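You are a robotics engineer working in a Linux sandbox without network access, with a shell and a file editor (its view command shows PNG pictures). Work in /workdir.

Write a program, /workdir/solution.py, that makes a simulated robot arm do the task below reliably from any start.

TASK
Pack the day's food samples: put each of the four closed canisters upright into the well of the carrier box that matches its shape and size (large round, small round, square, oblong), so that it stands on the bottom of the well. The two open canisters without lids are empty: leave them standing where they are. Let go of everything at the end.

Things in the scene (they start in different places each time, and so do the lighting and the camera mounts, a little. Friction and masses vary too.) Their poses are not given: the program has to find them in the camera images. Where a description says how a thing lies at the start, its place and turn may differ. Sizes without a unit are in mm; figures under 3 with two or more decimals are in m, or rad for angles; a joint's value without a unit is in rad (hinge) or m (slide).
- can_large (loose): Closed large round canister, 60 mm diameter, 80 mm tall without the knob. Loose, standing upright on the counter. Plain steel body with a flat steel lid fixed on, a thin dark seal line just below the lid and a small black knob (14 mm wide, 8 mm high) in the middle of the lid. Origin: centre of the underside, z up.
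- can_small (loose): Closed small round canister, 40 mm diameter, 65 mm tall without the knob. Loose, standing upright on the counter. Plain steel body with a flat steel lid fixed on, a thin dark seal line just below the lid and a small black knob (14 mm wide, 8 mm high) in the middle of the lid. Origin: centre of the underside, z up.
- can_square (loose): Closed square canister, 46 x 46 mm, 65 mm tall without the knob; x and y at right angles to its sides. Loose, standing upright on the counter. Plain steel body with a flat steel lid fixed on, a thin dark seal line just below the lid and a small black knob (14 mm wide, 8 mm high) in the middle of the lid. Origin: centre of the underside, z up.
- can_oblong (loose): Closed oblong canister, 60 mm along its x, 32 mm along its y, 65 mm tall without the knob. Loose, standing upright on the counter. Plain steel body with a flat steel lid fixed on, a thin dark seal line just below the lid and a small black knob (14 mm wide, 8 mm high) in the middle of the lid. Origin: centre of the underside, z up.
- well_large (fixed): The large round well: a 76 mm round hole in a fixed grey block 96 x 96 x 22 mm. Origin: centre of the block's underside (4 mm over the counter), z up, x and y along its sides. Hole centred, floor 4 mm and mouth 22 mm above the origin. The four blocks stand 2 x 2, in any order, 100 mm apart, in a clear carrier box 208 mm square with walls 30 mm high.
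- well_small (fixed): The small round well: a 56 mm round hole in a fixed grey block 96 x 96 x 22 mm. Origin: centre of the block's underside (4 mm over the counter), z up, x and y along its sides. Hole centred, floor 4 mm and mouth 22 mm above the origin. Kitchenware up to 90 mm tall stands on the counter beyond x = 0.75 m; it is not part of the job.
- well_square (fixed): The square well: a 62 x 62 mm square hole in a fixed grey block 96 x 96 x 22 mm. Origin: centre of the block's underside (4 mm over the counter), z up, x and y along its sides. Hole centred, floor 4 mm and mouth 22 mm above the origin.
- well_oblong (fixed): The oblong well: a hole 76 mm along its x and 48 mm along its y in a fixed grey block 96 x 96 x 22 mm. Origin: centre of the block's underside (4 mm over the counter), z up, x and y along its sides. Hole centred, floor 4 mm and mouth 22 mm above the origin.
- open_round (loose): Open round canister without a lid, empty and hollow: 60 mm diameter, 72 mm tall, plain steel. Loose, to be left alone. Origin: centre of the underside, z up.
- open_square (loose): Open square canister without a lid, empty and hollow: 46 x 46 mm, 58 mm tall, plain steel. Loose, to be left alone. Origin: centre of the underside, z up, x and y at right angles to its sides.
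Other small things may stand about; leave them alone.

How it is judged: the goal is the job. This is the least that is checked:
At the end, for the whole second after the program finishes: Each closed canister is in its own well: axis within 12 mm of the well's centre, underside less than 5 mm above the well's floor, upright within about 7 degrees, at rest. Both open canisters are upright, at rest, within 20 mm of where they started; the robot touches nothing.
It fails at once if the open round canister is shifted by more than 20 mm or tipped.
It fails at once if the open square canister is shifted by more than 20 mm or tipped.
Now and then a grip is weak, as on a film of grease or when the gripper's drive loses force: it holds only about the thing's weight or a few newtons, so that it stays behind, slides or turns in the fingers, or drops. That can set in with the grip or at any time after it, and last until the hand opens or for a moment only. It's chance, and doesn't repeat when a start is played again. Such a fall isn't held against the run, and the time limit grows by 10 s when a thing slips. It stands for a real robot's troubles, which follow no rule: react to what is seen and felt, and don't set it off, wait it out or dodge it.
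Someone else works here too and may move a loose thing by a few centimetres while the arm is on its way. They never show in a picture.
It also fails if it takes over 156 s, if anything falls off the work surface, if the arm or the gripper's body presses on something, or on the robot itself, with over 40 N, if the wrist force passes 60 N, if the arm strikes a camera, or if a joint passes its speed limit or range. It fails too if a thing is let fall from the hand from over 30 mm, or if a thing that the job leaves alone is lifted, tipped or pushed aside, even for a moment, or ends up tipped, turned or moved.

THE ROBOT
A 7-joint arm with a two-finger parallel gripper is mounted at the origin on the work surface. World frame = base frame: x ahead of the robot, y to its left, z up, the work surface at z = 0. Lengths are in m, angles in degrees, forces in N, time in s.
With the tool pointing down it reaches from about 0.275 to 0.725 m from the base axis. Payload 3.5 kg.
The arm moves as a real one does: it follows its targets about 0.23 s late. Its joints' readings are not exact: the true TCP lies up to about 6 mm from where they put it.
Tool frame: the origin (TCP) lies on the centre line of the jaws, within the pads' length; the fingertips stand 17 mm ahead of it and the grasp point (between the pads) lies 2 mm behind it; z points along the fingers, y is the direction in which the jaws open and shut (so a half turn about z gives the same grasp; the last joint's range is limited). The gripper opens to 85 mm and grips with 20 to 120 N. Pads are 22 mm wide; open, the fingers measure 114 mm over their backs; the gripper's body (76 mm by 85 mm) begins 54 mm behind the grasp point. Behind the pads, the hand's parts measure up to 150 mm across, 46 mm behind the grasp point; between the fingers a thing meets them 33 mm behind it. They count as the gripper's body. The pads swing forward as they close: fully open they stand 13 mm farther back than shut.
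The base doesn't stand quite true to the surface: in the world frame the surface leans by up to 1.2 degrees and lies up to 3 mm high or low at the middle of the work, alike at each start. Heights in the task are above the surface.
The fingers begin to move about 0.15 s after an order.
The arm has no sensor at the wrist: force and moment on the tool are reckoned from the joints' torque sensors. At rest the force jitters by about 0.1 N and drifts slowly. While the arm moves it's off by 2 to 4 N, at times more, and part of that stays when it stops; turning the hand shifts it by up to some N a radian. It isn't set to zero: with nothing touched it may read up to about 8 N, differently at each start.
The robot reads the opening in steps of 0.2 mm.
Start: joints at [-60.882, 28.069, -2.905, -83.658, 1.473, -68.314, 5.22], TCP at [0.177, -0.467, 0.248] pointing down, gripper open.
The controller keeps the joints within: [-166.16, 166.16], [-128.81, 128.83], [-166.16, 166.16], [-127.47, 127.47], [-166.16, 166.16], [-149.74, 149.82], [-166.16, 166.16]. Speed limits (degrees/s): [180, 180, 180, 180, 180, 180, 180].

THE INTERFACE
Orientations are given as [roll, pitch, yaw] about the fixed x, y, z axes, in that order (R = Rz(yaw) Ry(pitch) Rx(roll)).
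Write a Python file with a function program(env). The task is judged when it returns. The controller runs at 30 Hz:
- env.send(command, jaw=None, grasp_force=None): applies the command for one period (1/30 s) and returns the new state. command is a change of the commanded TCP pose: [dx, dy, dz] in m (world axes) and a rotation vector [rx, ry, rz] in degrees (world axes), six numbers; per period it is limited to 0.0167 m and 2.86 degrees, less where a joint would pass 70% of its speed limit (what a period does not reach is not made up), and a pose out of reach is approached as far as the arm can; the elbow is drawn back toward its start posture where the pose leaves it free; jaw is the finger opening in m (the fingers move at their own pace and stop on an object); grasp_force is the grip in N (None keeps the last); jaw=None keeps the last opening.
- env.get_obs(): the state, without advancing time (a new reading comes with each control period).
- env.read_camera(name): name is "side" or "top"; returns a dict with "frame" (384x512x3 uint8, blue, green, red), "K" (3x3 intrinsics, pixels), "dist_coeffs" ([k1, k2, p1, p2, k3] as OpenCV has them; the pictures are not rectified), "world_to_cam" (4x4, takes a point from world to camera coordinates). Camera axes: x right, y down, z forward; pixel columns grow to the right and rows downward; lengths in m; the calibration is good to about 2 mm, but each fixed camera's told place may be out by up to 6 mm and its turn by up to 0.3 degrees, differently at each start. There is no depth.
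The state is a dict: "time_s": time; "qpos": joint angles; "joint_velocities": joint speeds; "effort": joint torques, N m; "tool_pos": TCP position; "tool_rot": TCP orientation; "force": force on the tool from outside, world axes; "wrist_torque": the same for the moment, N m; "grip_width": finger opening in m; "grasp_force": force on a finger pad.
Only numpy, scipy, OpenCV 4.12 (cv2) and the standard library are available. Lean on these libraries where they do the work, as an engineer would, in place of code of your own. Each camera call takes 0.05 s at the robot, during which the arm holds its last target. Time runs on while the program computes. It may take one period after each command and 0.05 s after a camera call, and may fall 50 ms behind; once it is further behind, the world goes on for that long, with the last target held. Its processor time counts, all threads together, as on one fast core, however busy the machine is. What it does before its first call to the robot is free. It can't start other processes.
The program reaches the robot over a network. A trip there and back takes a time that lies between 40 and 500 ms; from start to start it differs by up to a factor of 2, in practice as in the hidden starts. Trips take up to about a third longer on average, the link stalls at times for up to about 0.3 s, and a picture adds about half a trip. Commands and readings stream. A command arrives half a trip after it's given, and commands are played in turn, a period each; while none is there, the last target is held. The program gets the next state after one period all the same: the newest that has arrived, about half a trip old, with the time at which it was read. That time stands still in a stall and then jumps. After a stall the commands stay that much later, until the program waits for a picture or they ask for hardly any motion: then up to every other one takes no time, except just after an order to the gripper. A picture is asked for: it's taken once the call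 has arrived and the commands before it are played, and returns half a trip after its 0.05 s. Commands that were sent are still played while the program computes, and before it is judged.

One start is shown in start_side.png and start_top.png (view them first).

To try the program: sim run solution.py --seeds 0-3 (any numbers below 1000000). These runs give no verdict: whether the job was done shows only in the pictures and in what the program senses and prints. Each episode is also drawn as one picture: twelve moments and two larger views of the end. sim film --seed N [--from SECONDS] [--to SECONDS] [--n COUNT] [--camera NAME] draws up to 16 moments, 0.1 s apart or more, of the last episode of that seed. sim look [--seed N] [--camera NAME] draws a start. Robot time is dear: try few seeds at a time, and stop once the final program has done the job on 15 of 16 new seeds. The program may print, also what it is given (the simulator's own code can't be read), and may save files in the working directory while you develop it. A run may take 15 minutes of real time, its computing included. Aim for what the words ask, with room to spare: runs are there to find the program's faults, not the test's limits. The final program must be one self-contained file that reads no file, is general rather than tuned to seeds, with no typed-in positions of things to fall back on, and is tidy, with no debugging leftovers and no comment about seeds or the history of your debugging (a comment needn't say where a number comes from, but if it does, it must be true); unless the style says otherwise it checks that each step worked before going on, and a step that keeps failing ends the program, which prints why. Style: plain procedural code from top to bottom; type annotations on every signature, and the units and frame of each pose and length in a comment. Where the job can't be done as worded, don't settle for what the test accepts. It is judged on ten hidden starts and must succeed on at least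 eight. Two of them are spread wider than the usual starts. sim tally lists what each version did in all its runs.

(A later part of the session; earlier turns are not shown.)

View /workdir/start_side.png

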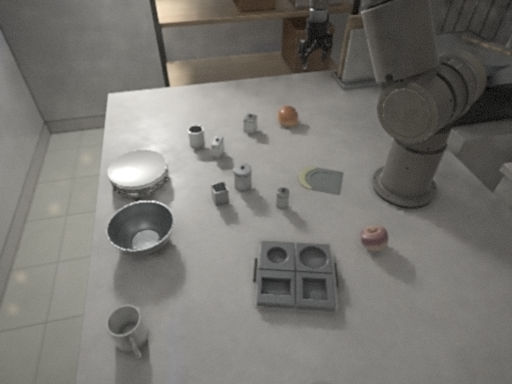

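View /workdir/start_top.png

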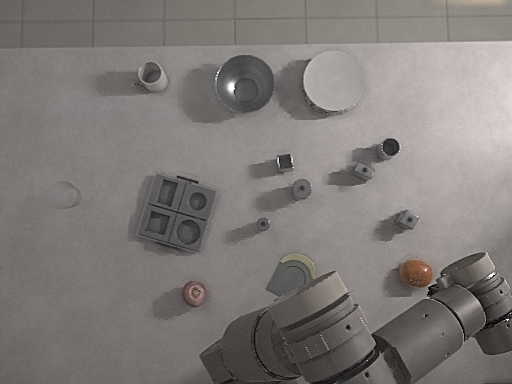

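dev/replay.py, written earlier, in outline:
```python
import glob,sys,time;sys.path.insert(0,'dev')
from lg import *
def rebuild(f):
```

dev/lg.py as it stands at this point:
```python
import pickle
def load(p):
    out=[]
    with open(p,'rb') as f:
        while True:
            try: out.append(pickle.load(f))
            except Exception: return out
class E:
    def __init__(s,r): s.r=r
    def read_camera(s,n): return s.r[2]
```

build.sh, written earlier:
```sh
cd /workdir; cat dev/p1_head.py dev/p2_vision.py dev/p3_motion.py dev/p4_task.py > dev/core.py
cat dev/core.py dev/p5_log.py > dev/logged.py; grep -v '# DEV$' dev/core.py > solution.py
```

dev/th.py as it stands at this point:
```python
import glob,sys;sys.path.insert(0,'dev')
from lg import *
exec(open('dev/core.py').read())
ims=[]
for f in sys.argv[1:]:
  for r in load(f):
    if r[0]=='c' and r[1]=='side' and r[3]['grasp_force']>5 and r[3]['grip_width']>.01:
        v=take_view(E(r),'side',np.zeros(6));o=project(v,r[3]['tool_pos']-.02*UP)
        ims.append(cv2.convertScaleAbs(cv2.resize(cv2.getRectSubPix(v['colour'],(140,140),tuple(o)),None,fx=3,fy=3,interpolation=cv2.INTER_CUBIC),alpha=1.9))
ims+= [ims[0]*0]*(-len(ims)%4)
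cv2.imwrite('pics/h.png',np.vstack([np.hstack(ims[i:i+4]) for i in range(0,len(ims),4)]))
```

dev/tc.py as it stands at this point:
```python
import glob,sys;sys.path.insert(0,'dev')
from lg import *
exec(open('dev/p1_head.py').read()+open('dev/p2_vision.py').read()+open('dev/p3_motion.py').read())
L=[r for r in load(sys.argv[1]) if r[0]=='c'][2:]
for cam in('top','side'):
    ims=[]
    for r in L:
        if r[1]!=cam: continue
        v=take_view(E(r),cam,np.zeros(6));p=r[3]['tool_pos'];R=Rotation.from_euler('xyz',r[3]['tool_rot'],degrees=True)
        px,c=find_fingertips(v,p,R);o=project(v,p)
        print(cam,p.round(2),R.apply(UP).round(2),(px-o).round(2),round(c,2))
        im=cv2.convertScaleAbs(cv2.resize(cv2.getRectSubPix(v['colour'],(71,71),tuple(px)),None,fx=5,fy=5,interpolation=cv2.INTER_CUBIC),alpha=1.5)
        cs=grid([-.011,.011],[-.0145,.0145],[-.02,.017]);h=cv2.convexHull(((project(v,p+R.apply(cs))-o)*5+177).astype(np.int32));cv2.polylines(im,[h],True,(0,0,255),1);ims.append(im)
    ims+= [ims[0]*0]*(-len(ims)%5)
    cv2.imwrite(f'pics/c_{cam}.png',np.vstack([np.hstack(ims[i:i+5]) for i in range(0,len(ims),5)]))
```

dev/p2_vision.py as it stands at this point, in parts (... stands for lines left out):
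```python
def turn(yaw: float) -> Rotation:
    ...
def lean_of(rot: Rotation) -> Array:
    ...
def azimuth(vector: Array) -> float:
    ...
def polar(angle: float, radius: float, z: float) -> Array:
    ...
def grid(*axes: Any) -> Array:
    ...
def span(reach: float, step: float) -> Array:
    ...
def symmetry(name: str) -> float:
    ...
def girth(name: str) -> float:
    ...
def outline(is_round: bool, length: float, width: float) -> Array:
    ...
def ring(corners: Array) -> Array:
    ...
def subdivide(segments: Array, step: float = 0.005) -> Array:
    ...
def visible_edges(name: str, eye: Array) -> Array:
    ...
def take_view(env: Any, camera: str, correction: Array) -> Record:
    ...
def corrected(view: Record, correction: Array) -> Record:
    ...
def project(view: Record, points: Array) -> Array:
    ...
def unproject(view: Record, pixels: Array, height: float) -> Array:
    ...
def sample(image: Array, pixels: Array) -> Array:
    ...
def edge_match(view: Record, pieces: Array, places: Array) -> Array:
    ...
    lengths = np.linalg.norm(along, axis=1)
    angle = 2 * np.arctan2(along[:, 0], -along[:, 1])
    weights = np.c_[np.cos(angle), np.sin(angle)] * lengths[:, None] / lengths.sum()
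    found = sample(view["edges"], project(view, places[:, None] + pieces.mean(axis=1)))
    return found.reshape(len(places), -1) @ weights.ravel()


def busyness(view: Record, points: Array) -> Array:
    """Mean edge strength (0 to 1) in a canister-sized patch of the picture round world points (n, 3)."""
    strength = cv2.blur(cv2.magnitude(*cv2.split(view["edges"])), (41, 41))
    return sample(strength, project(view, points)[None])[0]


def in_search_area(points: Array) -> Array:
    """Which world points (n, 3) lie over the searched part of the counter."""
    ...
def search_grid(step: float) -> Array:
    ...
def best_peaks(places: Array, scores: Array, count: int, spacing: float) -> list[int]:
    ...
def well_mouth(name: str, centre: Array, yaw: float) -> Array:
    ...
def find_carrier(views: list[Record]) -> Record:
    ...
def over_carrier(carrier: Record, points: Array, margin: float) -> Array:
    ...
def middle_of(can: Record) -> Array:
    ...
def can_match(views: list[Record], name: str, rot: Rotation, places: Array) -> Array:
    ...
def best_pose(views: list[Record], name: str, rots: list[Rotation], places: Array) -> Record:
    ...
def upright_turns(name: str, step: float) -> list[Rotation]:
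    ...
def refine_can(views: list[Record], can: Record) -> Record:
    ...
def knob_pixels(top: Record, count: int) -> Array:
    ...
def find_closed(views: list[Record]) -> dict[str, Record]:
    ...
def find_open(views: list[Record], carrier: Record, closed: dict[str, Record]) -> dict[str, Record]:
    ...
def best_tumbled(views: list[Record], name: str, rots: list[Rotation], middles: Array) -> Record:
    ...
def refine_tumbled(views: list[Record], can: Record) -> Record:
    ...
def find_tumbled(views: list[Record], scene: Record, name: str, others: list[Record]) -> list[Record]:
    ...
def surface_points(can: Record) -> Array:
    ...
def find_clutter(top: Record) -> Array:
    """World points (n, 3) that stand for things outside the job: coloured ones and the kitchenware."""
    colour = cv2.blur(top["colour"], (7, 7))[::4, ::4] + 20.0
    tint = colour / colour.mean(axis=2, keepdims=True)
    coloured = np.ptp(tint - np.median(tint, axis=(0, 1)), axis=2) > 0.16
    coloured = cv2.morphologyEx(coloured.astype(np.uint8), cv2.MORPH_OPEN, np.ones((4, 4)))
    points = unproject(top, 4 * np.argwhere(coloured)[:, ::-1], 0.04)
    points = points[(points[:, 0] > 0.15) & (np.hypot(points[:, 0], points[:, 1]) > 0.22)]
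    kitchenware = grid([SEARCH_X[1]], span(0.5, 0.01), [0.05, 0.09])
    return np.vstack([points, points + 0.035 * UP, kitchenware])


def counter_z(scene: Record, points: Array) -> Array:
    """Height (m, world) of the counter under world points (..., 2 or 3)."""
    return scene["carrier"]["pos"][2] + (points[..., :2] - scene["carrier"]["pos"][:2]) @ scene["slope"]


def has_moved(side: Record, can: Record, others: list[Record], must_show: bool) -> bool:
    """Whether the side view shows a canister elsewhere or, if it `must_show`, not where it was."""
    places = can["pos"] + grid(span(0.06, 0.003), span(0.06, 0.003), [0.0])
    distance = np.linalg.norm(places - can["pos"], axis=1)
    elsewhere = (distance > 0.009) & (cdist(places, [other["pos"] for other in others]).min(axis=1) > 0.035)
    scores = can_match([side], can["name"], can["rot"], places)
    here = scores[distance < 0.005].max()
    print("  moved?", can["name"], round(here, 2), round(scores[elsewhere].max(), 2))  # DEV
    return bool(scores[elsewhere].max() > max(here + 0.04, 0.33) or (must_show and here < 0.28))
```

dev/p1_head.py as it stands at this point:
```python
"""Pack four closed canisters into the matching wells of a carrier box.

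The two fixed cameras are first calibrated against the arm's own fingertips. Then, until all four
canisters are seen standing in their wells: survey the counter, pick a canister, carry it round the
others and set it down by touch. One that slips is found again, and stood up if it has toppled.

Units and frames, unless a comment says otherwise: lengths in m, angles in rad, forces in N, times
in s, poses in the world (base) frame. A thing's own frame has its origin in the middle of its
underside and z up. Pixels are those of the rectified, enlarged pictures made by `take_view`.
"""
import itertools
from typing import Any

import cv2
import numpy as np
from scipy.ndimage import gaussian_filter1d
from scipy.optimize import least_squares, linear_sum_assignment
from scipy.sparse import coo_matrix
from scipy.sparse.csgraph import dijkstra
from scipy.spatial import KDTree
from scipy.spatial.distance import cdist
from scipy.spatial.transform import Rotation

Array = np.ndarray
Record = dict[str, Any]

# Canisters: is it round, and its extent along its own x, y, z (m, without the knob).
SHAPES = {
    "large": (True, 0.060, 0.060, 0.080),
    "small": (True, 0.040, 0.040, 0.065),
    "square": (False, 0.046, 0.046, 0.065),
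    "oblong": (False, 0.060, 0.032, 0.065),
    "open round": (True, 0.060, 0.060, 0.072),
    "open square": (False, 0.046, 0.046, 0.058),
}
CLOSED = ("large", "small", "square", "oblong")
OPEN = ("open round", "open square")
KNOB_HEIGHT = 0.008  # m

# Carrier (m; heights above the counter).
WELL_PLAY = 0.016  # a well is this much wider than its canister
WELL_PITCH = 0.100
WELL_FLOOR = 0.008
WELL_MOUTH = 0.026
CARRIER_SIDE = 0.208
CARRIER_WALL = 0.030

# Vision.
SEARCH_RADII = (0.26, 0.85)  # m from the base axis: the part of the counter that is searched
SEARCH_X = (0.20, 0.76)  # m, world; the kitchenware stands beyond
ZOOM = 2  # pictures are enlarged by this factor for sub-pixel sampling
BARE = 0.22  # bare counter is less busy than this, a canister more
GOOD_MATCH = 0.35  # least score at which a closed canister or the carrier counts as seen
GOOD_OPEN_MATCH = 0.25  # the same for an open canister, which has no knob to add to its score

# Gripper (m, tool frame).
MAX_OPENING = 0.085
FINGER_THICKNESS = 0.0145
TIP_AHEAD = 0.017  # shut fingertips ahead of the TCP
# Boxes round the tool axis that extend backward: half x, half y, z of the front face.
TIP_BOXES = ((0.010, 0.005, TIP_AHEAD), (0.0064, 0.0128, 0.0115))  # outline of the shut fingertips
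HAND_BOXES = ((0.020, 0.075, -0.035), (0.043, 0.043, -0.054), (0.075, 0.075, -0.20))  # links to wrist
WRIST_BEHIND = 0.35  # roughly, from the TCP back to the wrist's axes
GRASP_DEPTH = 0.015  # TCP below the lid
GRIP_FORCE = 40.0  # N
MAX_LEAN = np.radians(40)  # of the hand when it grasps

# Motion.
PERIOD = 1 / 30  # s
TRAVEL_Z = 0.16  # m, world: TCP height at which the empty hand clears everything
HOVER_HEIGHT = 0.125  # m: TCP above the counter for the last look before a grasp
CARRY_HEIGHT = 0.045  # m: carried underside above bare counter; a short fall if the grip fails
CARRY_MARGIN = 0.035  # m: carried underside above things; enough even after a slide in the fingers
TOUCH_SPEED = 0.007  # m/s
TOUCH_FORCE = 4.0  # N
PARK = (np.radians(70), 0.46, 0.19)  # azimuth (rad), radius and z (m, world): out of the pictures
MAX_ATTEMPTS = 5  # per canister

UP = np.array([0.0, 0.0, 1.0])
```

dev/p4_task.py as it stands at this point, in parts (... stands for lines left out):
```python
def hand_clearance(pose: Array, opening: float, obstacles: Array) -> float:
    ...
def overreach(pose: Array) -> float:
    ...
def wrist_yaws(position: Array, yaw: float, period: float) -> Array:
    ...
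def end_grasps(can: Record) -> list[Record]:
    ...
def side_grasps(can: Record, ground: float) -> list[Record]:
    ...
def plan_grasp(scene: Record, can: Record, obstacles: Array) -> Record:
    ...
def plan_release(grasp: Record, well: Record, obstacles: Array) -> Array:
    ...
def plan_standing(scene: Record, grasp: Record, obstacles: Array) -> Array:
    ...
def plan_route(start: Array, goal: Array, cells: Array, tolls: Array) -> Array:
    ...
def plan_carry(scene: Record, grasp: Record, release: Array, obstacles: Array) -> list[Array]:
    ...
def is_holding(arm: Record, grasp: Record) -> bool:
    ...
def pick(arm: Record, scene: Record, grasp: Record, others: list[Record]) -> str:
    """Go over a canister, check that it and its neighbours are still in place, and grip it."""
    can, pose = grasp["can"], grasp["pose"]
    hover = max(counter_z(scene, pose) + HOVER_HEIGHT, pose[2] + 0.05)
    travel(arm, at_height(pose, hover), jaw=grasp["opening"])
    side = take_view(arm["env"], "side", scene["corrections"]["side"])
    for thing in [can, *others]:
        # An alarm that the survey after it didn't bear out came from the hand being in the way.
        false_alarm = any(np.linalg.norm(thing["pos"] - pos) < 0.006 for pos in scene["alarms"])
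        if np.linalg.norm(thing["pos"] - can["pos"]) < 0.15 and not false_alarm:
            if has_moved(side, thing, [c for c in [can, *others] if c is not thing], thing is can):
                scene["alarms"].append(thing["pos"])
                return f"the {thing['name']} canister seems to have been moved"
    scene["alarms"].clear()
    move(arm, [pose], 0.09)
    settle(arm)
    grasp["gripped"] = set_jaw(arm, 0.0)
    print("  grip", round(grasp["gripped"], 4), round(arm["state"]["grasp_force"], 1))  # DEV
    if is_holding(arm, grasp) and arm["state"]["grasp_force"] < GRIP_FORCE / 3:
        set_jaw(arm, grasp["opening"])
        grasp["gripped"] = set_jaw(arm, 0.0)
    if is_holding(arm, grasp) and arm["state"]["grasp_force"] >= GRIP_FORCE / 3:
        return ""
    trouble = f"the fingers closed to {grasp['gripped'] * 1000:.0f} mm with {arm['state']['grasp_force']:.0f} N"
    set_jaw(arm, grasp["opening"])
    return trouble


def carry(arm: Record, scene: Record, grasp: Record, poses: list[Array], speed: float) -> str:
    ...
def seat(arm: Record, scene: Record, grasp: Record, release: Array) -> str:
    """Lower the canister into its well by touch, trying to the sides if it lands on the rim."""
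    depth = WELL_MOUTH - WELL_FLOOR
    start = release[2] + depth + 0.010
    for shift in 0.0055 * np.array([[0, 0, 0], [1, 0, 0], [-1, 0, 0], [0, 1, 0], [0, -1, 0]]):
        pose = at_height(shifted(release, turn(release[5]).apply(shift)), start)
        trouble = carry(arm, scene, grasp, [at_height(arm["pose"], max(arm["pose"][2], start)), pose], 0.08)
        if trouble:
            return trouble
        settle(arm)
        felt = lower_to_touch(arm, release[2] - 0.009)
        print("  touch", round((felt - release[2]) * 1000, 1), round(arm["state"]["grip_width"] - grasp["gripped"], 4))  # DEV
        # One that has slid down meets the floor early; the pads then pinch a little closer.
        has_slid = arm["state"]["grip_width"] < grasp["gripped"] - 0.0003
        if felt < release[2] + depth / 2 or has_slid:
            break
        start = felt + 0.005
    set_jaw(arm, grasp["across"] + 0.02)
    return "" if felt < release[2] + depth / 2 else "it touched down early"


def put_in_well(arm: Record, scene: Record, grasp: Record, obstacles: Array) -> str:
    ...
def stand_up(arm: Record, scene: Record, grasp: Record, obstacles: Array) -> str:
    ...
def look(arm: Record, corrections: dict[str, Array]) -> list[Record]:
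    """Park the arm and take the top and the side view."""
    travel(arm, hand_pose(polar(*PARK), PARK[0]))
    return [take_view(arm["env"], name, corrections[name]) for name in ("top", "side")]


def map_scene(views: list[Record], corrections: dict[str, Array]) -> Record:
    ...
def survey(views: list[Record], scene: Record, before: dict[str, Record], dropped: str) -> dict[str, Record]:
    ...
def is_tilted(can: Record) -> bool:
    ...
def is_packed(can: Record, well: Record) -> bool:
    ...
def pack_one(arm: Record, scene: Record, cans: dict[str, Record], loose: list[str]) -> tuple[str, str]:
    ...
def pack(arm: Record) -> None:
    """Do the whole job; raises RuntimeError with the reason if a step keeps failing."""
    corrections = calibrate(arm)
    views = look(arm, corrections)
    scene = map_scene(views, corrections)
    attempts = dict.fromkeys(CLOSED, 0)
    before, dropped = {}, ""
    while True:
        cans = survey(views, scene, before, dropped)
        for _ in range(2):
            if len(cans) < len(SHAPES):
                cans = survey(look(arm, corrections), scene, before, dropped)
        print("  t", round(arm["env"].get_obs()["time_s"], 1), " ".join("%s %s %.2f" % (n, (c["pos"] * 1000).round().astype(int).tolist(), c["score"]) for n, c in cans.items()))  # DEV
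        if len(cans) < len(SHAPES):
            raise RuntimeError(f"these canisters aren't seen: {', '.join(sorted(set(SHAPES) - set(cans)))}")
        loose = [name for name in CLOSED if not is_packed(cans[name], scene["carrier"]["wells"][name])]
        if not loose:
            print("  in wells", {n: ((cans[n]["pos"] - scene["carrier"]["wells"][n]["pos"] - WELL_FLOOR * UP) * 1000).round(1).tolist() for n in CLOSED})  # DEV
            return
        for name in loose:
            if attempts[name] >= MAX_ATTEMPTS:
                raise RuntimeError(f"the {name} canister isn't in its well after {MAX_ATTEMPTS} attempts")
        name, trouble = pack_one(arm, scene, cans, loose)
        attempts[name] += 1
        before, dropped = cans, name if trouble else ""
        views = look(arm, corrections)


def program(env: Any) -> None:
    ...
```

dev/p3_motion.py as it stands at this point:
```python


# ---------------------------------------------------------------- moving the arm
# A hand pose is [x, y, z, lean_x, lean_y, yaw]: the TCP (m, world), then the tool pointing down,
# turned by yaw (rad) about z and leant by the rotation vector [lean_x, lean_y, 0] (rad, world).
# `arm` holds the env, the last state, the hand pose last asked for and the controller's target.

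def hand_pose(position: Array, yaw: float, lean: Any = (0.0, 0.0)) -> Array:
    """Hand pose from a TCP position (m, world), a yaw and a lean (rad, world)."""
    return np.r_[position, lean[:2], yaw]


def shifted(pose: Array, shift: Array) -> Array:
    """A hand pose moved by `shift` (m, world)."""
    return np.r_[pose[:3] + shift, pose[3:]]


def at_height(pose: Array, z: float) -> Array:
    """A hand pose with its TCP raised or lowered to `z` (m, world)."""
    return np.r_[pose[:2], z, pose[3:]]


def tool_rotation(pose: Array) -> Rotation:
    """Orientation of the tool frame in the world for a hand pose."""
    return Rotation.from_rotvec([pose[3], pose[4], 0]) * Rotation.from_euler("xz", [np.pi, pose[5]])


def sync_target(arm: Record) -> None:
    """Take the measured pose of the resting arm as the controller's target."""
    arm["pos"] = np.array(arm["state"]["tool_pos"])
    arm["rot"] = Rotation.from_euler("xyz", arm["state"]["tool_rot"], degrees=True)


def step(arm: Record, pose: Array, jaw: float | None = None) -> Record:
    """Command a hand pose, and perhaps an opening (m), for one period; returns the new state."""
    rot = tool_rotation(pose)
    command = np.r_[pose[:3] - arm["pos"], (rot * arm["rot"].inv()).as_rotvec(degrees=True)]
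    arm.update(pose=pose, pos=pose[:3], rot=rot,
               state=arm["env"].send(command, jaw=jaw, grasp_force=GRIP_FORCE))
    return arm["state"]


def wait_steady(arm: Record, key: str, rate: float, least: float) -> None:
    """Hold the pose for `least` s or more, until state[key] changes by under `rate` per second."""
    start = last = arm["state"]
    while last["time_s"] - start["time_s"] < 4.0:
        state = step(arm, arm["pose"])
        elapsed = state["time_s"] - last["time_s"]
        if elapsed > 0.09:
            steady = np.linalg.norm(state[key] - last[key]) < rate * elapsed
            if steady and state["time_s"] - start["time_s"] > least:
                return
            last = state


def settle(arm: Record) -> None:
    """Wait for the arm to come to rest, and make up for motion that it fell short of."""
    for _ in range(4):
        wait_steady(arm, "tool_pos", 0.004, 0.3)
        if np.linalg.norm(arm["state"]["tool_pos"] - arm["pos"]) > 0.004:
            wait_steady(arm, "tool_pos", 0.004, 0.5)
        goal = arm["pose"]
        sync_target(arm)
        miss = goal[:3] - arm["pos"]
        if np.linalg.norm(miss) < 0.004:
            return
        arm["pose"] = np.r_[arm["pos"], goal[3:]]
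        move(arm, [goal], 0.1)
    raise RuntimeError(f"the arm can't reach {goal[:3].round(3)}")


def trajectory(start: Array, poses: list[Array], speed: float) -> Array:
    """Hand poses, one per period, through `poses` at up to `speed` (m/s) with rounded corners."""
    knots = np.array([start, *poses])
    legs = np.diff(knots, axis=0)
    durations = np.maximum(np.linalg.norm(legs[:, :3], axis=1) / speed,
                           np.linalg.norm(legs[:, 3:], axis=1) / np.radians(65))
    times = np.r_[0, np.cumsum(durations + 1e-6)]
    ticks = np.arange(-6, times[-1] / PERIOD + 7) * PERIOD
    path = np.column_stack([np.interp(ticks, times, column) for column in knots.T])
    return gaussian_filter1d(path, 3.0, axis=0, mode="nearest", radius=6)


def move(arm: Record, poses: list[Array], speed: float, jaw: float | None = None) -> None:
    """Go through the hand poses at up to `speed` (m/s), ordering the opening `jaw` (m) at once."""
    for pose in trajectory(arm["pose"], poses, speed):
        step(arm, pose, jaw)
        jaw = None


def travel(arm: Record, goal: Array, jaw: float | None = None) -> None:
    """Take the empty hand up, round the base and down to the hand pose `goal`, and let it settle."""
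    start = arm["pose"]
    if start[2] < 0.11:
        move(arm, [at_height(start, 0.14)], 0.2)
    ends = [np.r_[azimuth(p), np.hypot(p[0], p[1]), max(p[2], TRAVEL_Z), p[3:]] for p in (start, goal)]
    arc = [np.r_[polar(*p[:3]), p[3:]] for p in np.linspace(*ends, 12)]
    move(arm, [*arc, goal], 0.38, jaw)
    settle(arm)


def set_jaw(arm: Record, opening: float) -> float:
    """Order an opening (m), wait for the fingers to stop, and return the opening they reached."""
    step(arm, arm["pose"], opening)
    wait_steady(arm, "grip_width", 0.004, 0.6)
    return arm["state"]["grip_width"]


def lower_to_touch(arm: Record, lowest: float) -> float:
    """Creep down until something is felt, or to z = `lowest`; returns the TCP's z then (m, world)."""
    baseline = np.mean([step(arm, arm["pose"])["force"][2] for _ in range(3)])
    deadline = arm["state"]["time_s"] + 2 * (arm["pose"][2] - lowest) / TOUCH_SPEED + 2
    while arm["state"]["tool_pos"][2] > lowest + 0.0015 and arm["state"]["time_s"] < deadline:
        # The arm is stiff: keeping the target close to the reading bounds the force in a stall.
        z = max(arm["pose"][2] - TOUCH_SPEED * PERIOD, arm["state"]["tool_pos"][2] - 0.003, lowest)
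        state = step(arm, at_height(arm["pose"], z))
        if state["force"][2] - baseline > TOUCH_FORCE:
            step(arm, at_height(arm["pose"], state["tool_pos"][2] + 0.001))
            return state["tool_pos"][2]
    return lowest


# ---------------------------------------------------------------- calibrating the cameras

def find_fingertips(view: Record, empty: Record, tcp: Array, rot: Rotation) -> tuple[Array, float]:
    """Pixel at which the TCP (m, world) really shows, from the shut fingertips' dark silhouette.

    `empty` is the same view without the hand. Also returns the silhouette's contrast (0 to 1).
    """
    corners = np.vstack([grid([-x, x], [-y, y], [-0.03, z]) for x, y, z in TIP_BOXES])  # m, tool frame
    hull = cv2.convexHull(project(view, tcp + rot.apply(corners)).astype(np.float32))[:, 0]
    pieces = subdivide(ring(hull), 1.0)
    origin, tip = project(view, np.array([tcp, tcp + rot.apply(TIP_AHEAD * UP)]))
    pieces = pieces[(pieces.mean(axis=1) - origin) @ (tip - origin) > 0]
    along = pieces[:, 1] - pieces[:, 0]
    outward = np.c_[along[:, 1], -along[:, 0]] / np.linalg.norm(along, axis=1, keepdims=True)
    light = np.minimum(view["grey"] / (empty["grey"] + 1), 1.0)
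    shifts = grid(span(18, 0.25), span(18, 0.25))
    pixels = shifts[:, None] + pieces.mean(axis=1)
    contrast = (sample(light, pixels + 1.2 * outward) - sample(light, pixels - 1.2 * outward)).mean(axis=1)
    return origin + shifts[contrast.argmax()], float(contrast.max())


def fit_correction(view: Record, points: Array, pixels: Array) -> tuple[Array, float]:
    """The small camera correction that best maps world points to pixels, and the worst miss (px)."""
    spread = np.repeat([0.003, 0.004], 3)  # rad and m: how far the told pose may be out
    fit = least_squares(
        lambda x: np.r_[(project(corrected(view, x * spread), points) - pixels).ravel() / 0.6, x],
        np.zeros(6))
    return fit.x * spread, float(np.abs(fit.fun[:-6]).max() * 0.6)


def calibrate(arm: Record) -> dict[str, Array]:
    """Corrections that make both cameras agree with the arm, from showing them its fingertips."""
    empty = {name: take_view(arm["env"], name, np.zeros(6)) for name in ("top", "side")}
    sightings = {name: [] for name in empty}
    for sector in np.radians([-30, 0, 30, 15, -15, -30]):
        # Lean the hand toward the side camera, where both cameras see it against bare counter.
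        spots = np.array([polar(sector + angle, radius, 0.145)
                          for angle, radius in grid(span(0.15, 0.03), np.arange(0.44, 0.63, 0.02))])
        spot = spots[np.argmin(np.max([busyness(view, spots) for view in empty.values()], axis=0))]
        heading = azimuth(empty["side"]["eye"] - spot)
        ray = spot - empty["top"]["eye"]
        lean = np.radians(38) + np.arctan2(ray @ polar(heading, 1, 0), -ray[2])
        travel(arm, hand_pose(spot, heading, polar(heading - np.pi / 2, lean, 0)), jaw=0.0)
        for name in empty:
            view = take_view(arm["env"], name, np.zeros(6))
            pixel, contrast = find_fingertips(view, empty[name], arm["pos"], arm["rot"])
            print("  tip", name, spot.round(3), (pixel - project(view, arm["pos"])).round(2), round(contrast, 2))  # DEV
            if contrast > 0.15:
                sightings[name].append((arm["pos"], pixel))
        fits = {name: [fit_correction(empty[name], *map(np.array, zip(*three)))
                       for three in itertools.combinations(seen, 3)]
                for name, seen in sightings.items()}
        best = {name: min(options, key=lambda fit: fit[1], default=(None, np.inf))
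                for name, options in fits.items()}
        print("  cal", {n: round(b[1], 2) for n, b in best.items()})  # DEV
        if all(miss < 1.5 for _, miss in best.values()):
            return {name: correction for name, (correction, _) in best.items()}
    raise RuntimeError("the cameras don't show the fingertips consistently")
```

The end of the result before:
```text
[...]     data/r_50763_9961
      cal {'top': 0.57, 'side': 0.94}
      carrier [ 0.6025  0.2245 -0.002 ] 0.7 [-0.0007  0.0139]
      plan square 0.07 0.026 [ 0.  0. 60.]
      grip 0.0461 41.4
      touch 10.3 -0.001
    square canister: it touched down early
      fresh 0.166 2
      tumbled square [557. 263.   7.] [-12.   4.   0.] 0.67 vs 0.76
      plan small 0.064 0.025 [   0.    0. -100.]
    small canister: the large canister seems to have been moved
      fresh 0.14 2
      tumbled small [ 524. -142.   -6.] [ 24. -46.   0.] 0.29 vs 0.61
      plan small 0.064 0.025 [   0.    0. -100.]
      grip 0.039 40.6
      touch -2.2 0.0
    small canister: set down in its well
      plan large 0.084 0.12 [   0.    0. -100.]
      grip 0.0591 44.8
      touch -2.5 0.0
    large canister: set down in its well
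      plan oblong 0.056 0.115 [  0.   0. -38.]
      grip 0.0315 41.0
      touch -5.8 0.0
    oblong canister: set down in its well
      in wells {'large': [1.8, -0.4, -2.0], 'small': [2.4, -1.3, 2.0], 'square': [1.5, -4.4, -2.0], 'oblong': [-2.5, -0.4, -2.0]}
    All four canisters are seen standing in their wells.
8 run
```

```bash
cd /workdir; sim tally | tail -2; grep -B5 'seems to' /tmp/out.txt | cut -c1-260; cat > dev/t6.py <<'E'
import sys;sys.path.insert(0,'dev')
from replay import *
import io,contextlib,pickle
f=sys.argv[1];cor,V=rebuild(f);scene=map_scene(V[0],cor)
C=[r for r in load(f) if r[0]=='c'];out=[];k=-1
for j,r in enumerate(C):
    if r[1]=='top' and abs(azimuth(r[3]['tool_pos'])-PARK[0])<.02:
        k+=1
        if j+2<len(C) and C[j+2][1]=='side':
            cans=survey(V[k],scene,{},'');h=C[j+2]
            out.append((cans,h,cor['side']))
pickle.dump(out,open(f.replace('r_','hov_'),'wb'))
E
ls data/r_* | OMP_NUM_THREADS=1 xargs -P4 -n1 python3 dev/t6.py >/dev/null; cat > dev/t7.py <<'E'
import sys,pickle,io,contextlib;sys.path.insert(0,'dev')
from replay import *
rng=np.random.default_rng(0);ims=[];st={}
for f in sorted(glob.glob('data/hov_*')):
  for cans,h,cor in pickle.load(open(f,'rb')):
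    side=take_view(E(h),'side',cor);tcp=h[3]['tool_pos'];tg=min(cans.values(),key=lambda c:np.linalg.norm((c['pos']-tcp)[:2]))
    for c in cans.values():
        if np.linalg.norm(c['pos']-tg['pos'])>.15: continue
        oth=[o for o in cans.values() if o is not c]
        with contextlib.redirect_stdout(io.StringIO()) as b:
            fa=has_moved(side,c,oth,c is tg)
            hit=[]
            for a in np.arange(0,6.28,.785):
              for d in(.016,.03):
                cc={**c,'pos':c['pos']+polar(a,d,0)};hit.append(has_moved(side,cc,oth,c is tg))
        st.setdefault((c is tg,c['name']),[]).append(np.mean(hit))
        if fa or (c is tg and np.mean(hit)<1):
            print(f,c is tg,c['name'],'FALSE' if fa else '',np.mean(hit),b.getvalue().split('\n')[0])
            ims.append(cv2.resize(cv2.getRectSubPix(overlay(side,cans),(130,130),tuple(project(side,middle_of(c)))),None,fx=3,fy=3,interpolation=cv2.INTER_CUBIC))
for k in sorted(st):print(k,len(st[k]),np.mean(st[k]).round(2))
ims=ims[:12]+[np.zeros((390,390,3),np.uint8)]*4;cv2.imwrite('pics/h.png',np.vstack([np.hstack(ims[i:i+4]) for i in range(0,len(ims)-3,4)]))
E
python3 dev/t7.py; sim film --seed 12 --from 108 --to 116 --n 8
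```

View /workdir/pics/h.png

```text
version 10, dev/logged.py: 8 runs, on seeds 9-16; peak wrist force 30 N, highest fall 0 mm, largest shift of a thing to be left alone 0 mm
The program as it stands hasn't run.
    oblong canister: set down in its well
      t 43.5 large [503, -455, -11] 0.62 small [520, -313, -8] 0.55 square [704, -88, -10] 0.58 oblong [509, 235, 6] 0.69 open round [432, -120, 2] 0.51 open square [412, -414, -8] 0.43
      plan small 0.064 0.072 [   0.    0. -100.]
      moved? small 0.48 0.31
      moved? large 0.24 0.37
    small canister: the large canister seems to have been moved
--
    square canister: set down in its well
      t 57.3 large [601, 222, 2] 0.73 small [471, -349, -10] 0.69 square [507, 190, 3] 0.71 oblong [403, -463, -10] 0.59 open round [615, -240, -10] 0.53 open square [578, -390, -10] 0.39
      plan small 0.064 0.029 [   0.    0. -100.]
      moved? small 0.7 0.39
      moved? oblong 0.36 0.44
    small canister: the oblong canister seems to have been moved
--
      tumbled square [557. 263.   7.] [-12.   4.   0.] 0.67 vs 0.76
      t 38.8 large [453, -212, -8] 0.69 small [423, -130, -7] 0.63 square [561, 277, 4] 0.76 oblong [465, -495, -14] 0.58 open round [594, -341, -9] 0.58 open square [605, -56, -5] 0.45
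      plan small 0.064 0.025 [   0.    0. -100.]
      moved? small 0.58 0.31
      moved? large 0.31 0.38
    small canister: the large canister seems to have been moved
data/hov_36215_9898.pkl False oblong FALSE 0.9375   moved? oblong 0.36 0.44
data/hov_50763_9961.pkl False large FALSE 0.9375   moved? large 0.31 0.38
data/hov_50763_9961.pkl False large FALSE 0.9375   moved? large 0.32 0.38
data/hov_76399_9638.pkl False large FALSE 0.9375   moved? large 0.24 0.37
data/hov_76399_9638.pkl False large FALSE 1.0   moved? large 0.22 0.36
(False, 'large') 7 0.96
(False, 'oblong') 5 0.85
(False, 'open round') 7 0.57
(False, 'open square') 14 0.78
(False, 'small') 4 0.75
(False, 'square') 3 1.0
(True, 'large') 9 1.0
(True, 'oblong') 8 1.0
(True, 'small') 11 1.0
(True, 'square') 8 1.0
picture: /workdir/pics/part_2_12.png
```

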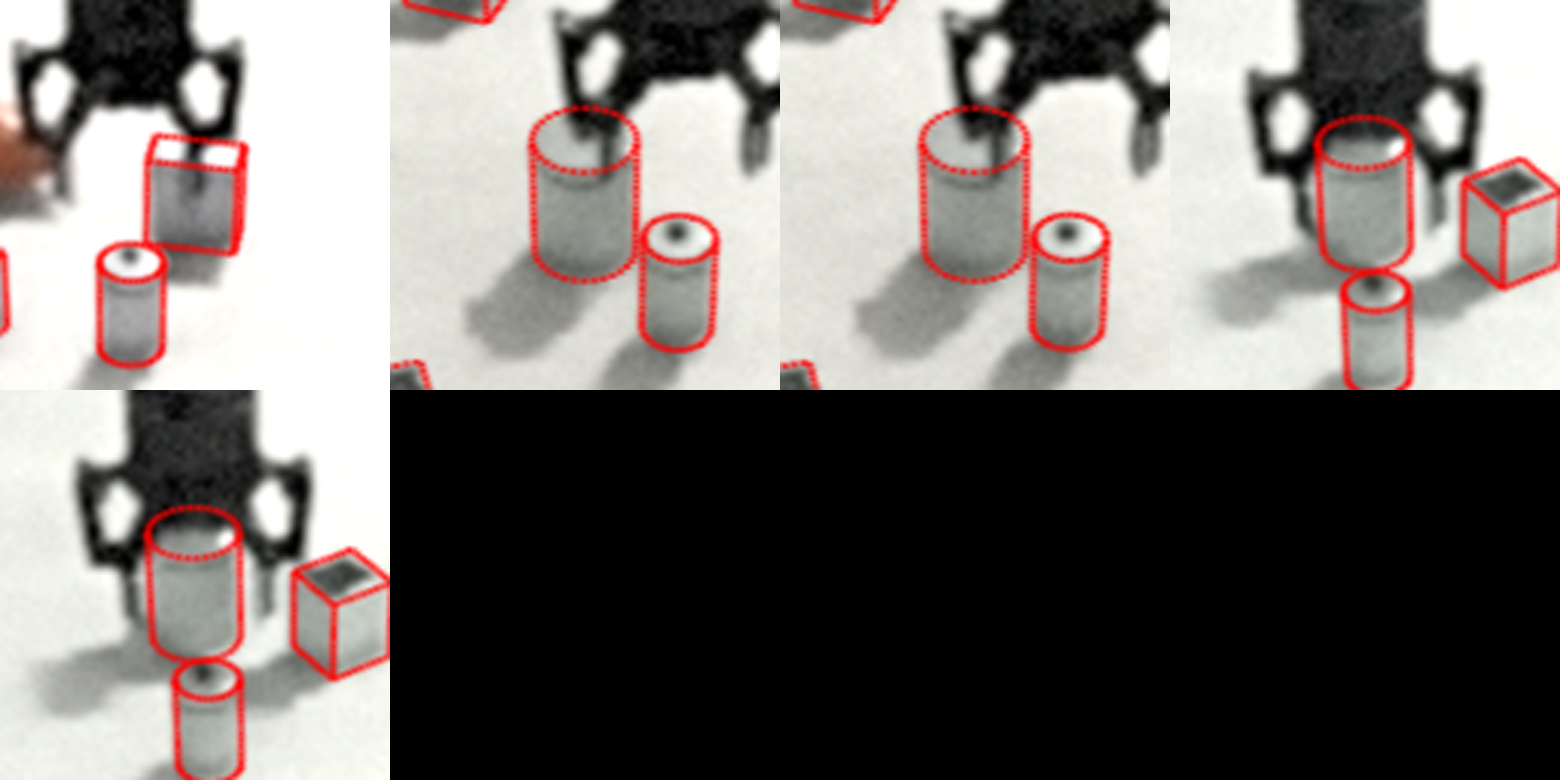

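```bash
cd /workdir; python3 - <<'E'
def rep(s,a,b):
    assert s.count(a)==1,(s.count(a),a);return s.replace(a,b)
s=open('dev/p2_vision.py').read()
s=rep(s,'''others: list[Record], must_show: bool) -> bool:
    """Whether the side view shows a canister elsewhere or, if it `must_show`, not where it was."""''','''others: list[Record], is_target: bool) -> bool:
    """Whether the side view shows a canister away from where it was.

    The one about to be grasped must be confirmed. The hand may hide the rest, so they count as
    moved only if they show clearly somewhere else.
    """''')
s=rep(s,'''    here = scores[distance < 0.005].max()
    print("  moved?", can["name"], round(here, 2), round(scores[elsewhere].max(), 2))  # DEV
    return bool(scores[elsewhere].max() > max(here + 0.04, 0.33) or (must_show and here < 0.28))
''','''    here, there = scores[distance < 0.005].max(), scores[elsewhere].max()
    print("  moved?", can["name"], round(here, 2), round(there, 2))  # DEV
    return bool(here < max(there - 0.04, 0.28) if is_target else there > max(here + 0.1, 0.42))
''')
s=rep(s,'''    kitchenware = grid([SEARCH_X[1]], span(0.5, 0.01), [0.05, 0.09])
    return np.vstack([points, points + 0.035 * UP, kitchenware])''','''    beyond = grid(SEARCH_X[1] + np.arange(0, 0.07, 0.007), span(0.6, 0.007), [KITCHENWARE_HEIGHT])
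    kitchenware = beyond[busyness(top, beyond, 9) > 0.3]
    return np.vstack([points, points + 0.035 * UP, kitchenware, kitchenware - 0.04 * UP])''')
s=rep(s,'''def busyness(view: Record, points: Array) -> Array:
    """Mean edge strength (0 to 1) in a canister-sized patch of the picture round world points (n, 3)."""
    strength = cv2.blur(cv2.magnitude(*cv2.split(view["edges"])), (41, 41))''','''def busyness(view: Record, points: Array, patch: int = 41) -> Array:
    """Mean edge strength (0 to 1) in a square of `patch` pixels round each world point (n, 3)."""
    strength = cv2.blur(cv2.magnitude(*cv2.split(view["edges"])), (patch, patch))''')
open('dev/p2_vision.py','w').write(s)
s=open('dev/p1_head.py').read()
s=rep(s,'KNOB_HEIGHT = 0.008  # m\n','KNOB_HEIGHT = 0.008  # m\nKITCHENWARE_HEIGHT = 0.090  # m, at most\n')
open('dev/p1_head.py','w').write(s)
s=open('dev/p4_task.py').read()
s=rep(s,'''        if np.linalg.norm(thing["pos"] - can["pos"]) < 0.15 and not false_alarm:
            if has_moved(side, thing, [c for c in [can, *others] if c is not thing], thing is can):
                scene["alarms"].append(thing["pos"])
                return f"the {thing['name']} canister seems to have been moved"
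''','''        rest = [other for other in [can, *others] if other is not thing]
        if not false_alarm and has_moved(side, thing, rest, thing is can):
            scene["alarms"].append(thing["pos"])
            return f"the {thing['name']} canister seems to have been moved"
''')
s=rep(s,'check that it and its neighbours are','check that it and the others are')
s=rep(s,'grasp["gripped"] - 0.0003','grasp["gripped"] - 0.0004')
s=rep(s,'''        before, dropped = cans, name if trouble else ""''','''        before, dropped = cans, name if trouble and not scene["alarms"] else ""''')
open('dev/p4_task.py','w').write(s)
E
sh dev/build.sh; sed -i "s/>.15: continue/>1.5: continue/" dev/t7.py; python3 dev/t7.py; OMP_NUM_THREADS=1 python3 dev/replay.py $(ls data/r_* | head -4) > /dev/null 2>&1 &
cat > dev/t8.py <<'E'
import sys;sys.path.insert(0,'dev')
from lg import *
import numpy as np
last=None;t0=0
for r in load(sys.argv[1]):
    o=r[3]
    if r[0]=='c':k='cam'
    else:
        c=np.array(r[1]);v=np.linalg.norm(c[:3])*30
        k='hold' if v<1e-5 else 'creep' if v<.0075 and abs(c[0])+abs(c[1])<1e-7 and c[2]<0 and last in('hold','creep') and v>.004 else 'move'
        if r[2] is not None:print('     jaw',r[2])
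    if k!=last and o['time_s']<62:
        if o['time_s']-t0>.2:print('%.1f %s %.1f'%(t0,last,o['time_s']-t0),(o['tool_pos']*1e3).round())
        last=k;t0=o['time_s']
    if o['time_s']>45:break
E
python3 dev/t8.py data/r_27501_9934.pkl
```

```text
(False, 'large') 27 0.64
(False, 'oblong') 28 0.69
(False, 'open round') 36 0.79
(False, 'open square') 36 0.23
(False, 'small') 25 0.8
(False, 'square') 28 0.86
(True, 'large') 9 1.0
(True, 'oblong') 8 1.0
(True, 'small') 11 1.0
(True, 'square') 8 1.0
0.0 None 0.2 [ 177. -464.  246.]
     jaw 0.0
0.2 cam 0.4 [ 177. -464.  246.]
0.7 move 2.8 [ 466. -338.  164.]
3.4 hold 1.7 [ 484. -323.  147.]
     jaw 0.0
5.1 cam 0.5 [ 484. -323.  147.]
5.6 move 1.6 [462.  18. 161.]
7.2 hold 1.2 [435.  66. 145.]
     jaw 0.0
8.4 cam 0.4 [435.  66. 145.]
8.7 move 0.9 [417. 146. 159.]
9.6 hold 1.2 [399. 185. 145.]
10.8 cam 0.4 [399. 185. 145.]
11.1 move 1.4 [268. 327. 170.]
12.6 hold 1.7 [224. 353. 176.]
14.3 move 1.5 [168. 420. 188.]
15.8 hold 1.4 [157. 432. 190.]
     jaw 0.07
17.2 cam 1.8 [157. 432. 190.]
19.0 move 2.1 [514.  50. 151.]
21.1 hold 1.1 [521.  21. 121.]
22.2 move 1.3 [521.  21.  60.]
     jaw 0.0
23.5 hold 0.6 [521.  21.  45.]
24.1 hold 0.6 [520.  21.  44.]
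24.8 move 0.8 [521.  22.  71.]
25.6 move 1.6 [559. 211. 116.]
27.2 move 0.8 [567. 244. 100.]
28.0 hold 0.5 [566. 244.  87.]
28.6 creep 4.9 [566. 244.  55.]
     jaw 0.066
33.6 hold 0.8 [566. 244.  54.]
34.3 move 0.8 [567. 244. 107.]
35.2 move 1.7 [219. 432. 187.]
36.9 hold 1.3 [157. 432. 189.]
     jaw 0.064
38.2 cam 0.8 [157. 432. 189.]
39.0 move 2.3 [459. -65. 154.]
41.3 hold 1.1 [452. -97. 119.]
42.5 move 1.3 [452. -98.  60.]
     jaw 0.0
43.7 hold 0.6 [452. -98.  44.]
```

```bash
cd /workdir; cat > dev/t9.py <<'E'
import sys,glob;sys.path.insert(0,'dev')
from lg import *
import numpy as np
for f in sorted(glob.glob('data/r_*')):
    S=[r[3] for r in load(f) if r[0]=='s'];ev=[]
    for o in S:
        v=np.abs(o['joint_velocities'])
        if v.max()>105 and (not ev or o['time_s']-ev[-1][0]>1.5):ev.append((round(o['time_s'],1),'j%d'%(v.argmax()+1),o['tool_pos'].round(2).tolist(),'HOLD' if o['grasp_force']>5 and o['grip_width']>.02 else ''))
    H=[np.abs(o['joint_velocities']).max() for o in S if o['grasp_force']>5 and o['grip_width']>.02];Q=np.array([o['qpos'] for o in S])
    print(f,'max while holding %.0f'%max(H),'qrange',Q.min(0).round(),Q.max(0).round());print('   ',ev)
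E
python3 dev/t9.py
```

View /workdir/pics/h.png

```text
data/r_05473_9891.pkl max while holding 45 qrange [ -65.   21.  -28. -125.   -9.  -84. -149.] [100.  59.  36. -56. 107. -17. 115.]
    [(10.0, 'j5', [0.48, 0.24, 0.17], ''), (12.5, 'j7', [0.38, 0.33, 0.15], '')]
data/r_16416_9639.pkl max while holding 27 qrange [ -61.   20.  -37. -127.  -13.  -84. -147.] [ 99.  68.  28. -33.  98. -23. 103.]
    [(9.8, 'j7', [0.35, 0.26, 0.15], '')]
data/r_27501_9934.pkl max while holding 41 qrange [ -64.   16.  -20. -125.  -13.  -83. -139.] [ 90.  65.  37. -41.  79. -23. 109.]
    [(11.9, 'j7', [0.38, 0.22, 0.16], '')]
data/r_33919_9638.pkl max while holding 47 qrange [ -63.   18.  -31. -121.  -16.  -83. -136.] [ 89.  64.  37. -40.  80. -22. 105.]
    [(11.0, 'j7', [0.42, 0.26, 0.16], '')]
data/r_36215_9898.pkl max while holding 52 qrange [ -67.   20.  -54. -127.   -9.  -73. -145.] [101.  57.  31. -60. 110. -31. 108.]
    [(8.5, 'j5', [0.46, 0.22, 0.17], ''), (12.5, 'j7', [0.32, 0.29, 0.15], '')]
data/r_41562_9638.pkl max while holding 72 qrange [ -67.   21.  -61. -127.  -22.  -77. -144.] [101.  53.  31. -67. 116. -31. 101.]
    [(9.8, 'j5', [0.46, 0.21, 0.17], ''), (14.0, 'j7', [0.31, 0.29, 0.15], '')]
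data/r_50763_9961.pkl max while holding 39 qrange [ -67.   16.  -29. -125.  -16.  -82. -140.] [ 90.  63.  34. -40.  80. -22. 109.]
    [(11.6, 'j7', [0.38, 0.22, 0.16], '')]
data/r_76399_9638.pkl max while holding 48 qrange [ -61.   15.  -15. -123.  -13.  -82. -134.] [ 86.  66.  28. -37.  70. -25. 104.]
    [(11.7, 'j7', [0.39, 0.21, 0.16], '')]
```

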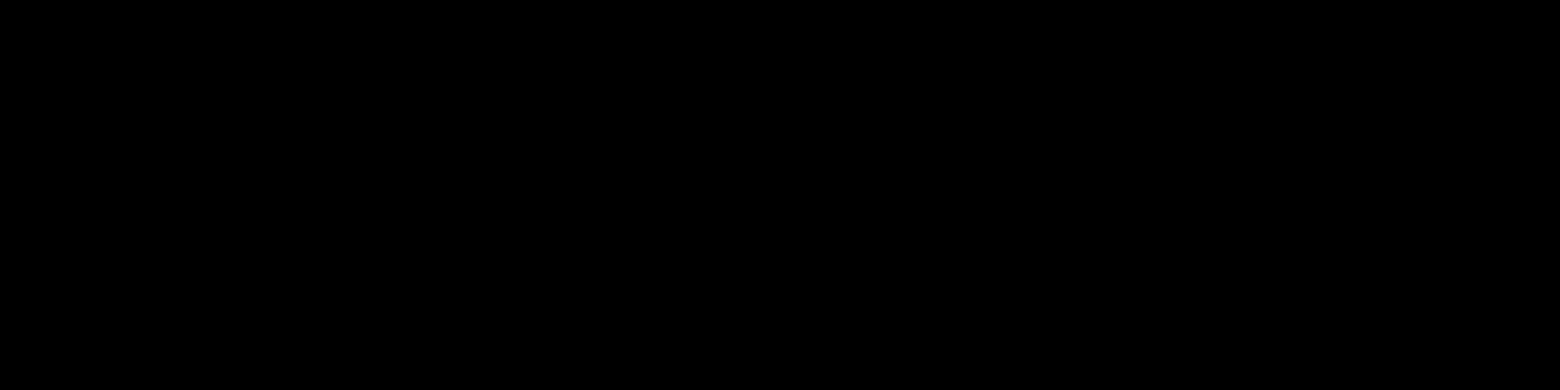

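```bash
cd /workdir; wait; cp pics/h.png pics/h2.png; python3 - <<'E'
def rep(s,a,b):
    assert s.count(a)==1,(s.count(a),a);return s.replace(a,b)
s=open('dev/p3_motion.py').read()
s=rep(s,'''        heading = azimuth(empty["side"]["eye"] - spot)
''','''        heading = max(azimuth(empty["side"]["eye"] - spot), azimuth(spot) + np.radians(70))
''')
s=rep(s,'hand_pose(spot, heading, polar','hand_pose(spot, heading - np.pi, polar')
s=rep(s,'''        # Lean the hand toward the side camera, where both cameras see it against bare counter.
''','''        # Where both cameras see bare counter, lean the hand across the arm's reach, toward the side
        # camera, until the top one sees past the wrist.
''')
a=s.index('def settle');b=s.index('def trajectory')
s=s[:a]+'''def settle(arm: Record) -> None:
    """Wait for the arm to come to rest, and make up for motion that it fell short of."""
    goal = arm["pose"]
    for _ in range(4):
        wait_steady(arm, "tool_pos", 0.004, 0.3)
        if np.linalg.norm(arm["state"]["tool_pos"] - goal[:3]) > 0.004:
            wait_steady(arm, "tool_pos", 0.004, 0.5)
        sync_target(arm)
        if (np.linalg.norm(goal[:3] - arm["pos"]) < 0.004
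                and (tool_rotation(goal) * arm["rot"].inv()).magnitude() < np.radians(1.5)):
            return
        print("  short", (goal[:3] - arm["pos"]).round(3))  # DEV
        arm["pose"] = np.r_[arm["pos"], goal[3:]]
        move(arm, [goal], 0.1)
    raise RuntimeError(f"the arm can't reach {goal[:3].round(3)}")


'''+s[b:]
s=rep(s,'''    rot = tool_rotation(pose)
    command = np.r_[pose[:3] - arm["pos"], (rot * arm["rot"].inv()).as_rotvec(degrees=True)]
    arm.update(pose=pose, pos=pose[:3], rot=rot,
               state=arm["env"].send(command, jaw=jaw, grasp_force=GRIP_FORCE))
''','''    spin = (tool_rotation(pose) * arm["rot"].inv()).as_rotvec()
    spin *= min(1.0, TURN_SPEED * 1.1 * PERIOD / (np.linalg.norm(spin) + 1e-12))  # the rest comes later
    state = arm["env"].send(np.r_[pose[:3] - arm["pos"], np.degrees(spin)], jaw=jaw, grasp_force=GRIP_FORCE)
    arm.update(pose=pose, pos=pose[:3], rot=Rotation.from_rotvec(spin) * arm["rot"], state=state)
''')
s=rep(s,'/ np.radians(65))','/ TURN_SPEED)')
open('dev/p3_motion.py','w').write(s)
s=open('dev/p1_head.py').read()
s=rep(s,'TOUCH_SPEED =','TURN_SPEED = np.radians(65)  # rad/s\nTOUCH_SPEED =')
open('dev/p1_head.py','w').write(s)
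s=open('dev/p4_task.py').read()
s=rep(s,'hand_pose(polar(*PARK), PARK[0])','hand_pose(polar(*PARK), 0.0)')
open('dev/p4_task.py','w').write(s)
E
sh dev/build.sh; mv data/r_* data/old; sim run dev/logged.py --seeds 17-20 > /tmp/out.txt; grep -v 'route\|cal {.*inf\|  t [0-9]\|moved?\|drawn\|printed' /tmp/out.txt; python3 dev/t9.py;  OMP_NUM_THREADS=1 python3 dev/replay.py $(ls data/r_* | head -4) > /dev/null 2>&1
```

View /workdir/pics/h.png

```text
seed 17: ran (99.78 s, 3.17 s of it while the program computed)
  peaks (forces smoothed over 0.04 s; joint_speed as a share of its limit): {'wrist_N': 18.6, 'joint_speed': 0.35}
    data/r_32677_0510
      tip top [ 0.406 -0.324  0.145] [-6.    5.25] 0.61
      tip side [ 0.406 -0.324  0.145] [ 0.75 -3.75] 0.37
      tip top [ 0.477 -0.057  0.145] [-5.75  7.  ] 0.61
      tip side [ 0.477 -0.057  0.145] [ 3.   -2.75] 0.37
      tip top [0.441 0.311 0.145] [-4.25  7.75] 0.58
      tip side [0.441 0.311 0.145] [ 4.75 -4.  ] 0.34
      cal {'top': 0.5, 'side': 0.83}
      carrier [ 0.583  0.083 -0.004] 0.65 [0.0018 0.0146]
      plan oblong 0.056 0.041 [  0.   0. -72.]
      grip 0.0315 41.4
      touch -2.1 0.0
    oblong canister: set down in its well
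      plan large 0.084 0.034 [   0.    0. -100.]
      grip 0.0589 45.0
      touch -2.0 0.0
    large canister: set down in its well
      plan square 0.07 0.053 [  0.   0. -75.]
      grip 0.0455 43.5
      touch 0.2 0.0
    square canister: set down in its well
      plan small 0.064 0.059 [   0.    0. -100.]
      grip 0.0392 41.0
      touch -0.5 -0.0003
    small canister: set down in its well
      in wells {'large': [1.4, -0.6, -1.5], 'small': [2.9, -0.5, 0.0], 'square': [3.9, 0.2, 0.0], 'oblong': [2.9, 0.3, -2.5]}
    All four canisters are seen standing in their wells.
seed 18: ran (40.04 s, 2.77 s of it while the program computed)
  peaks (forces smoothed over 0.04 s; joint_speed as a share of its limit): {'wrist_N': 18.43, 'joint_speed': 0.36}; upsets: ['can_large was moved 35 mm at 4.4 s']
    data/r_71179_0510
      tip top [ 0.425 -0.263  0.145] [-3.75 -0.25] 0.7
      tip side [ 0.425 -0.263  0.145] [1.25 2.5 ] 0.37
      tip top [0.593 0.09  0.145] [-2.75  1.75] 0.62
      tip side [0.593 0.09  0.145] [3.75 4.25] 0.33
      tip top [0.577 0.226 0.145] [-2.  2.] 0.69
      tip side [0.577 0.226 0.145] [5.25 5.25] 0.35
      cal {'top': 0.55, 'side': 0.84}
      carrier [0.4365 0.283  0.002 ] 0.61 [-0.0133  0.0146]
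      plan large 0.084 0.103 [  0.   0. -90.]
      grip 0.0589 44.9
      touch -3.7 -0.0002
    large canister: set down in its well
    Stopped: these canisters aren't seen: open square.
seed 19: ran (99.92 s, 2.91 s of it while the program computed)
  peaks (forces smoothed over 0.04 s; joint_speed as a share of its limit): {'wrist_N': 25.53, 'joint_speed': 0.53}
    data/r_16184_0510
      tip top [ 0.438 -0.349  0.145] [-6.25 -3.25] 0.68
      tip side [ 0.438 -0.349  0.145] [-3.5  -0.75] 0.38
      tip top [0.46  0.014 0.145] [-5.   -0.25] 0.7
      tip side [0.46  0.014 0.145] [-1.25 -0.25] 0.34
      tip top [0.344 0.274 0.145] [-2.75  0.25] 0.66
      tip side [0.344 0.274 0.145] [-0.25 -0.75] 0.43
      cal {'top': 0.73, 'side': 0.92}
      carrier [0.468  0.2225 0.    ] 0.62 [-0.0049  0.0173]
      plan small 0.064 0.037 [  0.   0. -10.]
      grip 0.039 41.0
      touch -9.0 0.0003
    small canister: set down in its well
      plan square 0.07 0.078 [ 0.  0. 78.]
      grip 0.0456 42.9
      touch -2.4 0.0
    square canister: set down in its well
      plan oblong 0.056 0.027 [   0.    0. -115.]
      grip 0.0315 40.9
      touch -1.8 0.0
    oblong canister: set down in its well
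      plan large 0.084 0.095 [   0.    0. -100.]
      grip 0.0588 46.8
      touch -3.4 0.0
    large canister: set down in its well
      in wells {'large': [1.1, -1.9, -0.0], 'small': [-0.8, 0.2, 0.0], 'square': [-0.4, 0.2, -1.5], 'oblong': [3.4, -0.4, 0.0]}
    All four canisters are seen standing in their wells.
seed 20: ran (102.04 s, 2.85 s of it while the program computed)
  peaks (forces smoothed over 0.04 s; joint_speed as a share of its limit): {'wrist_N': 29.55, 'joint_speed': 0.49}; upsets: ['can_large was moved 26 mm at 2.4 s']
    data/r_11645_0511
      tip top [ 0.425 -0.263  0.145] [3.75 1.5 ] 0.5
      tip side [ 0.425 -0.263  0.145] [-2.5 -2.5] 0.34
      tip top [0.44  0.    0.145] [3.25 3.5 ] 0.71
      tip side [0.44  0.    0.145] [-1.5 -1. ] 0.27
      tip top [0.451 0.298 0.145] [4.   4.25] 0.68
      tip side [0.451 0.298 0.145] [ 0.25 -1.75] 0.33
      cal {'top': 0.7, 'side': 0.76}
      carrier [ 0.5515  0.1345 -0.001 ] 0.68 [-0.0027  0.013 ]
      plan large 0.084 0.091 [ 0.  0. 80.]
      grip 0.0588 45.3
      touch -2.5 0.0
    large canister: set down in its well
      plan small 0.064 0.042 [   0.    0. -100.]
      grip 0.0392 40.5
      touch -0.3 0.0
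    small canister: set down in its well
      plan oblong 0.056 0.06 [ 0.  0. 10.]
      grip 0.0315 40.5
      touch -3.1 0.0
    oblong canister: set down in its well
      plan square 0.07 0.054 [  0.   0. -60.]
      grip 0.0455 43.9
      touch -0.1 0.0
    square canister: set down in its well
      in wells {'large': [1.7, -0.6, -1.5], 'small': [2.4, -1.5, -0.5], 'square': [0.5, -0.0, 1.0], 'oblong': [0.1, -0.5, -0.5]}
    All four canisters are seen standing in their wells.
4 run
data/r_11645_0511.pkl max while holding 42 qrange [ -61.   20.  -24. -111.  -12.  -77.  -80.] [ 88.  61.  23. -45.  44. -37. 100.]
    []
data/r_16184_0510.pkl max while holding 38 qrange [ -61.   17.  -21. -115.  -10.  -84.  -77.] [ 88.  61.  21. -48.  48. -35. 101.]
    []
data/r_32677_0510.pkl max while holding 52 qrange [ -61.   20.  -15. -107.  -13.  -82.    5.] [ 80.  67.  25. -36.  42. -35. 108.]
    []
data/r_71179_0510.pkl max while holding 24 qrange [ -61.   21.   -4. -106.   -8.  -78.    5.] [ 77.  61.  26. -48.  36. -40. 101.]
    []
```

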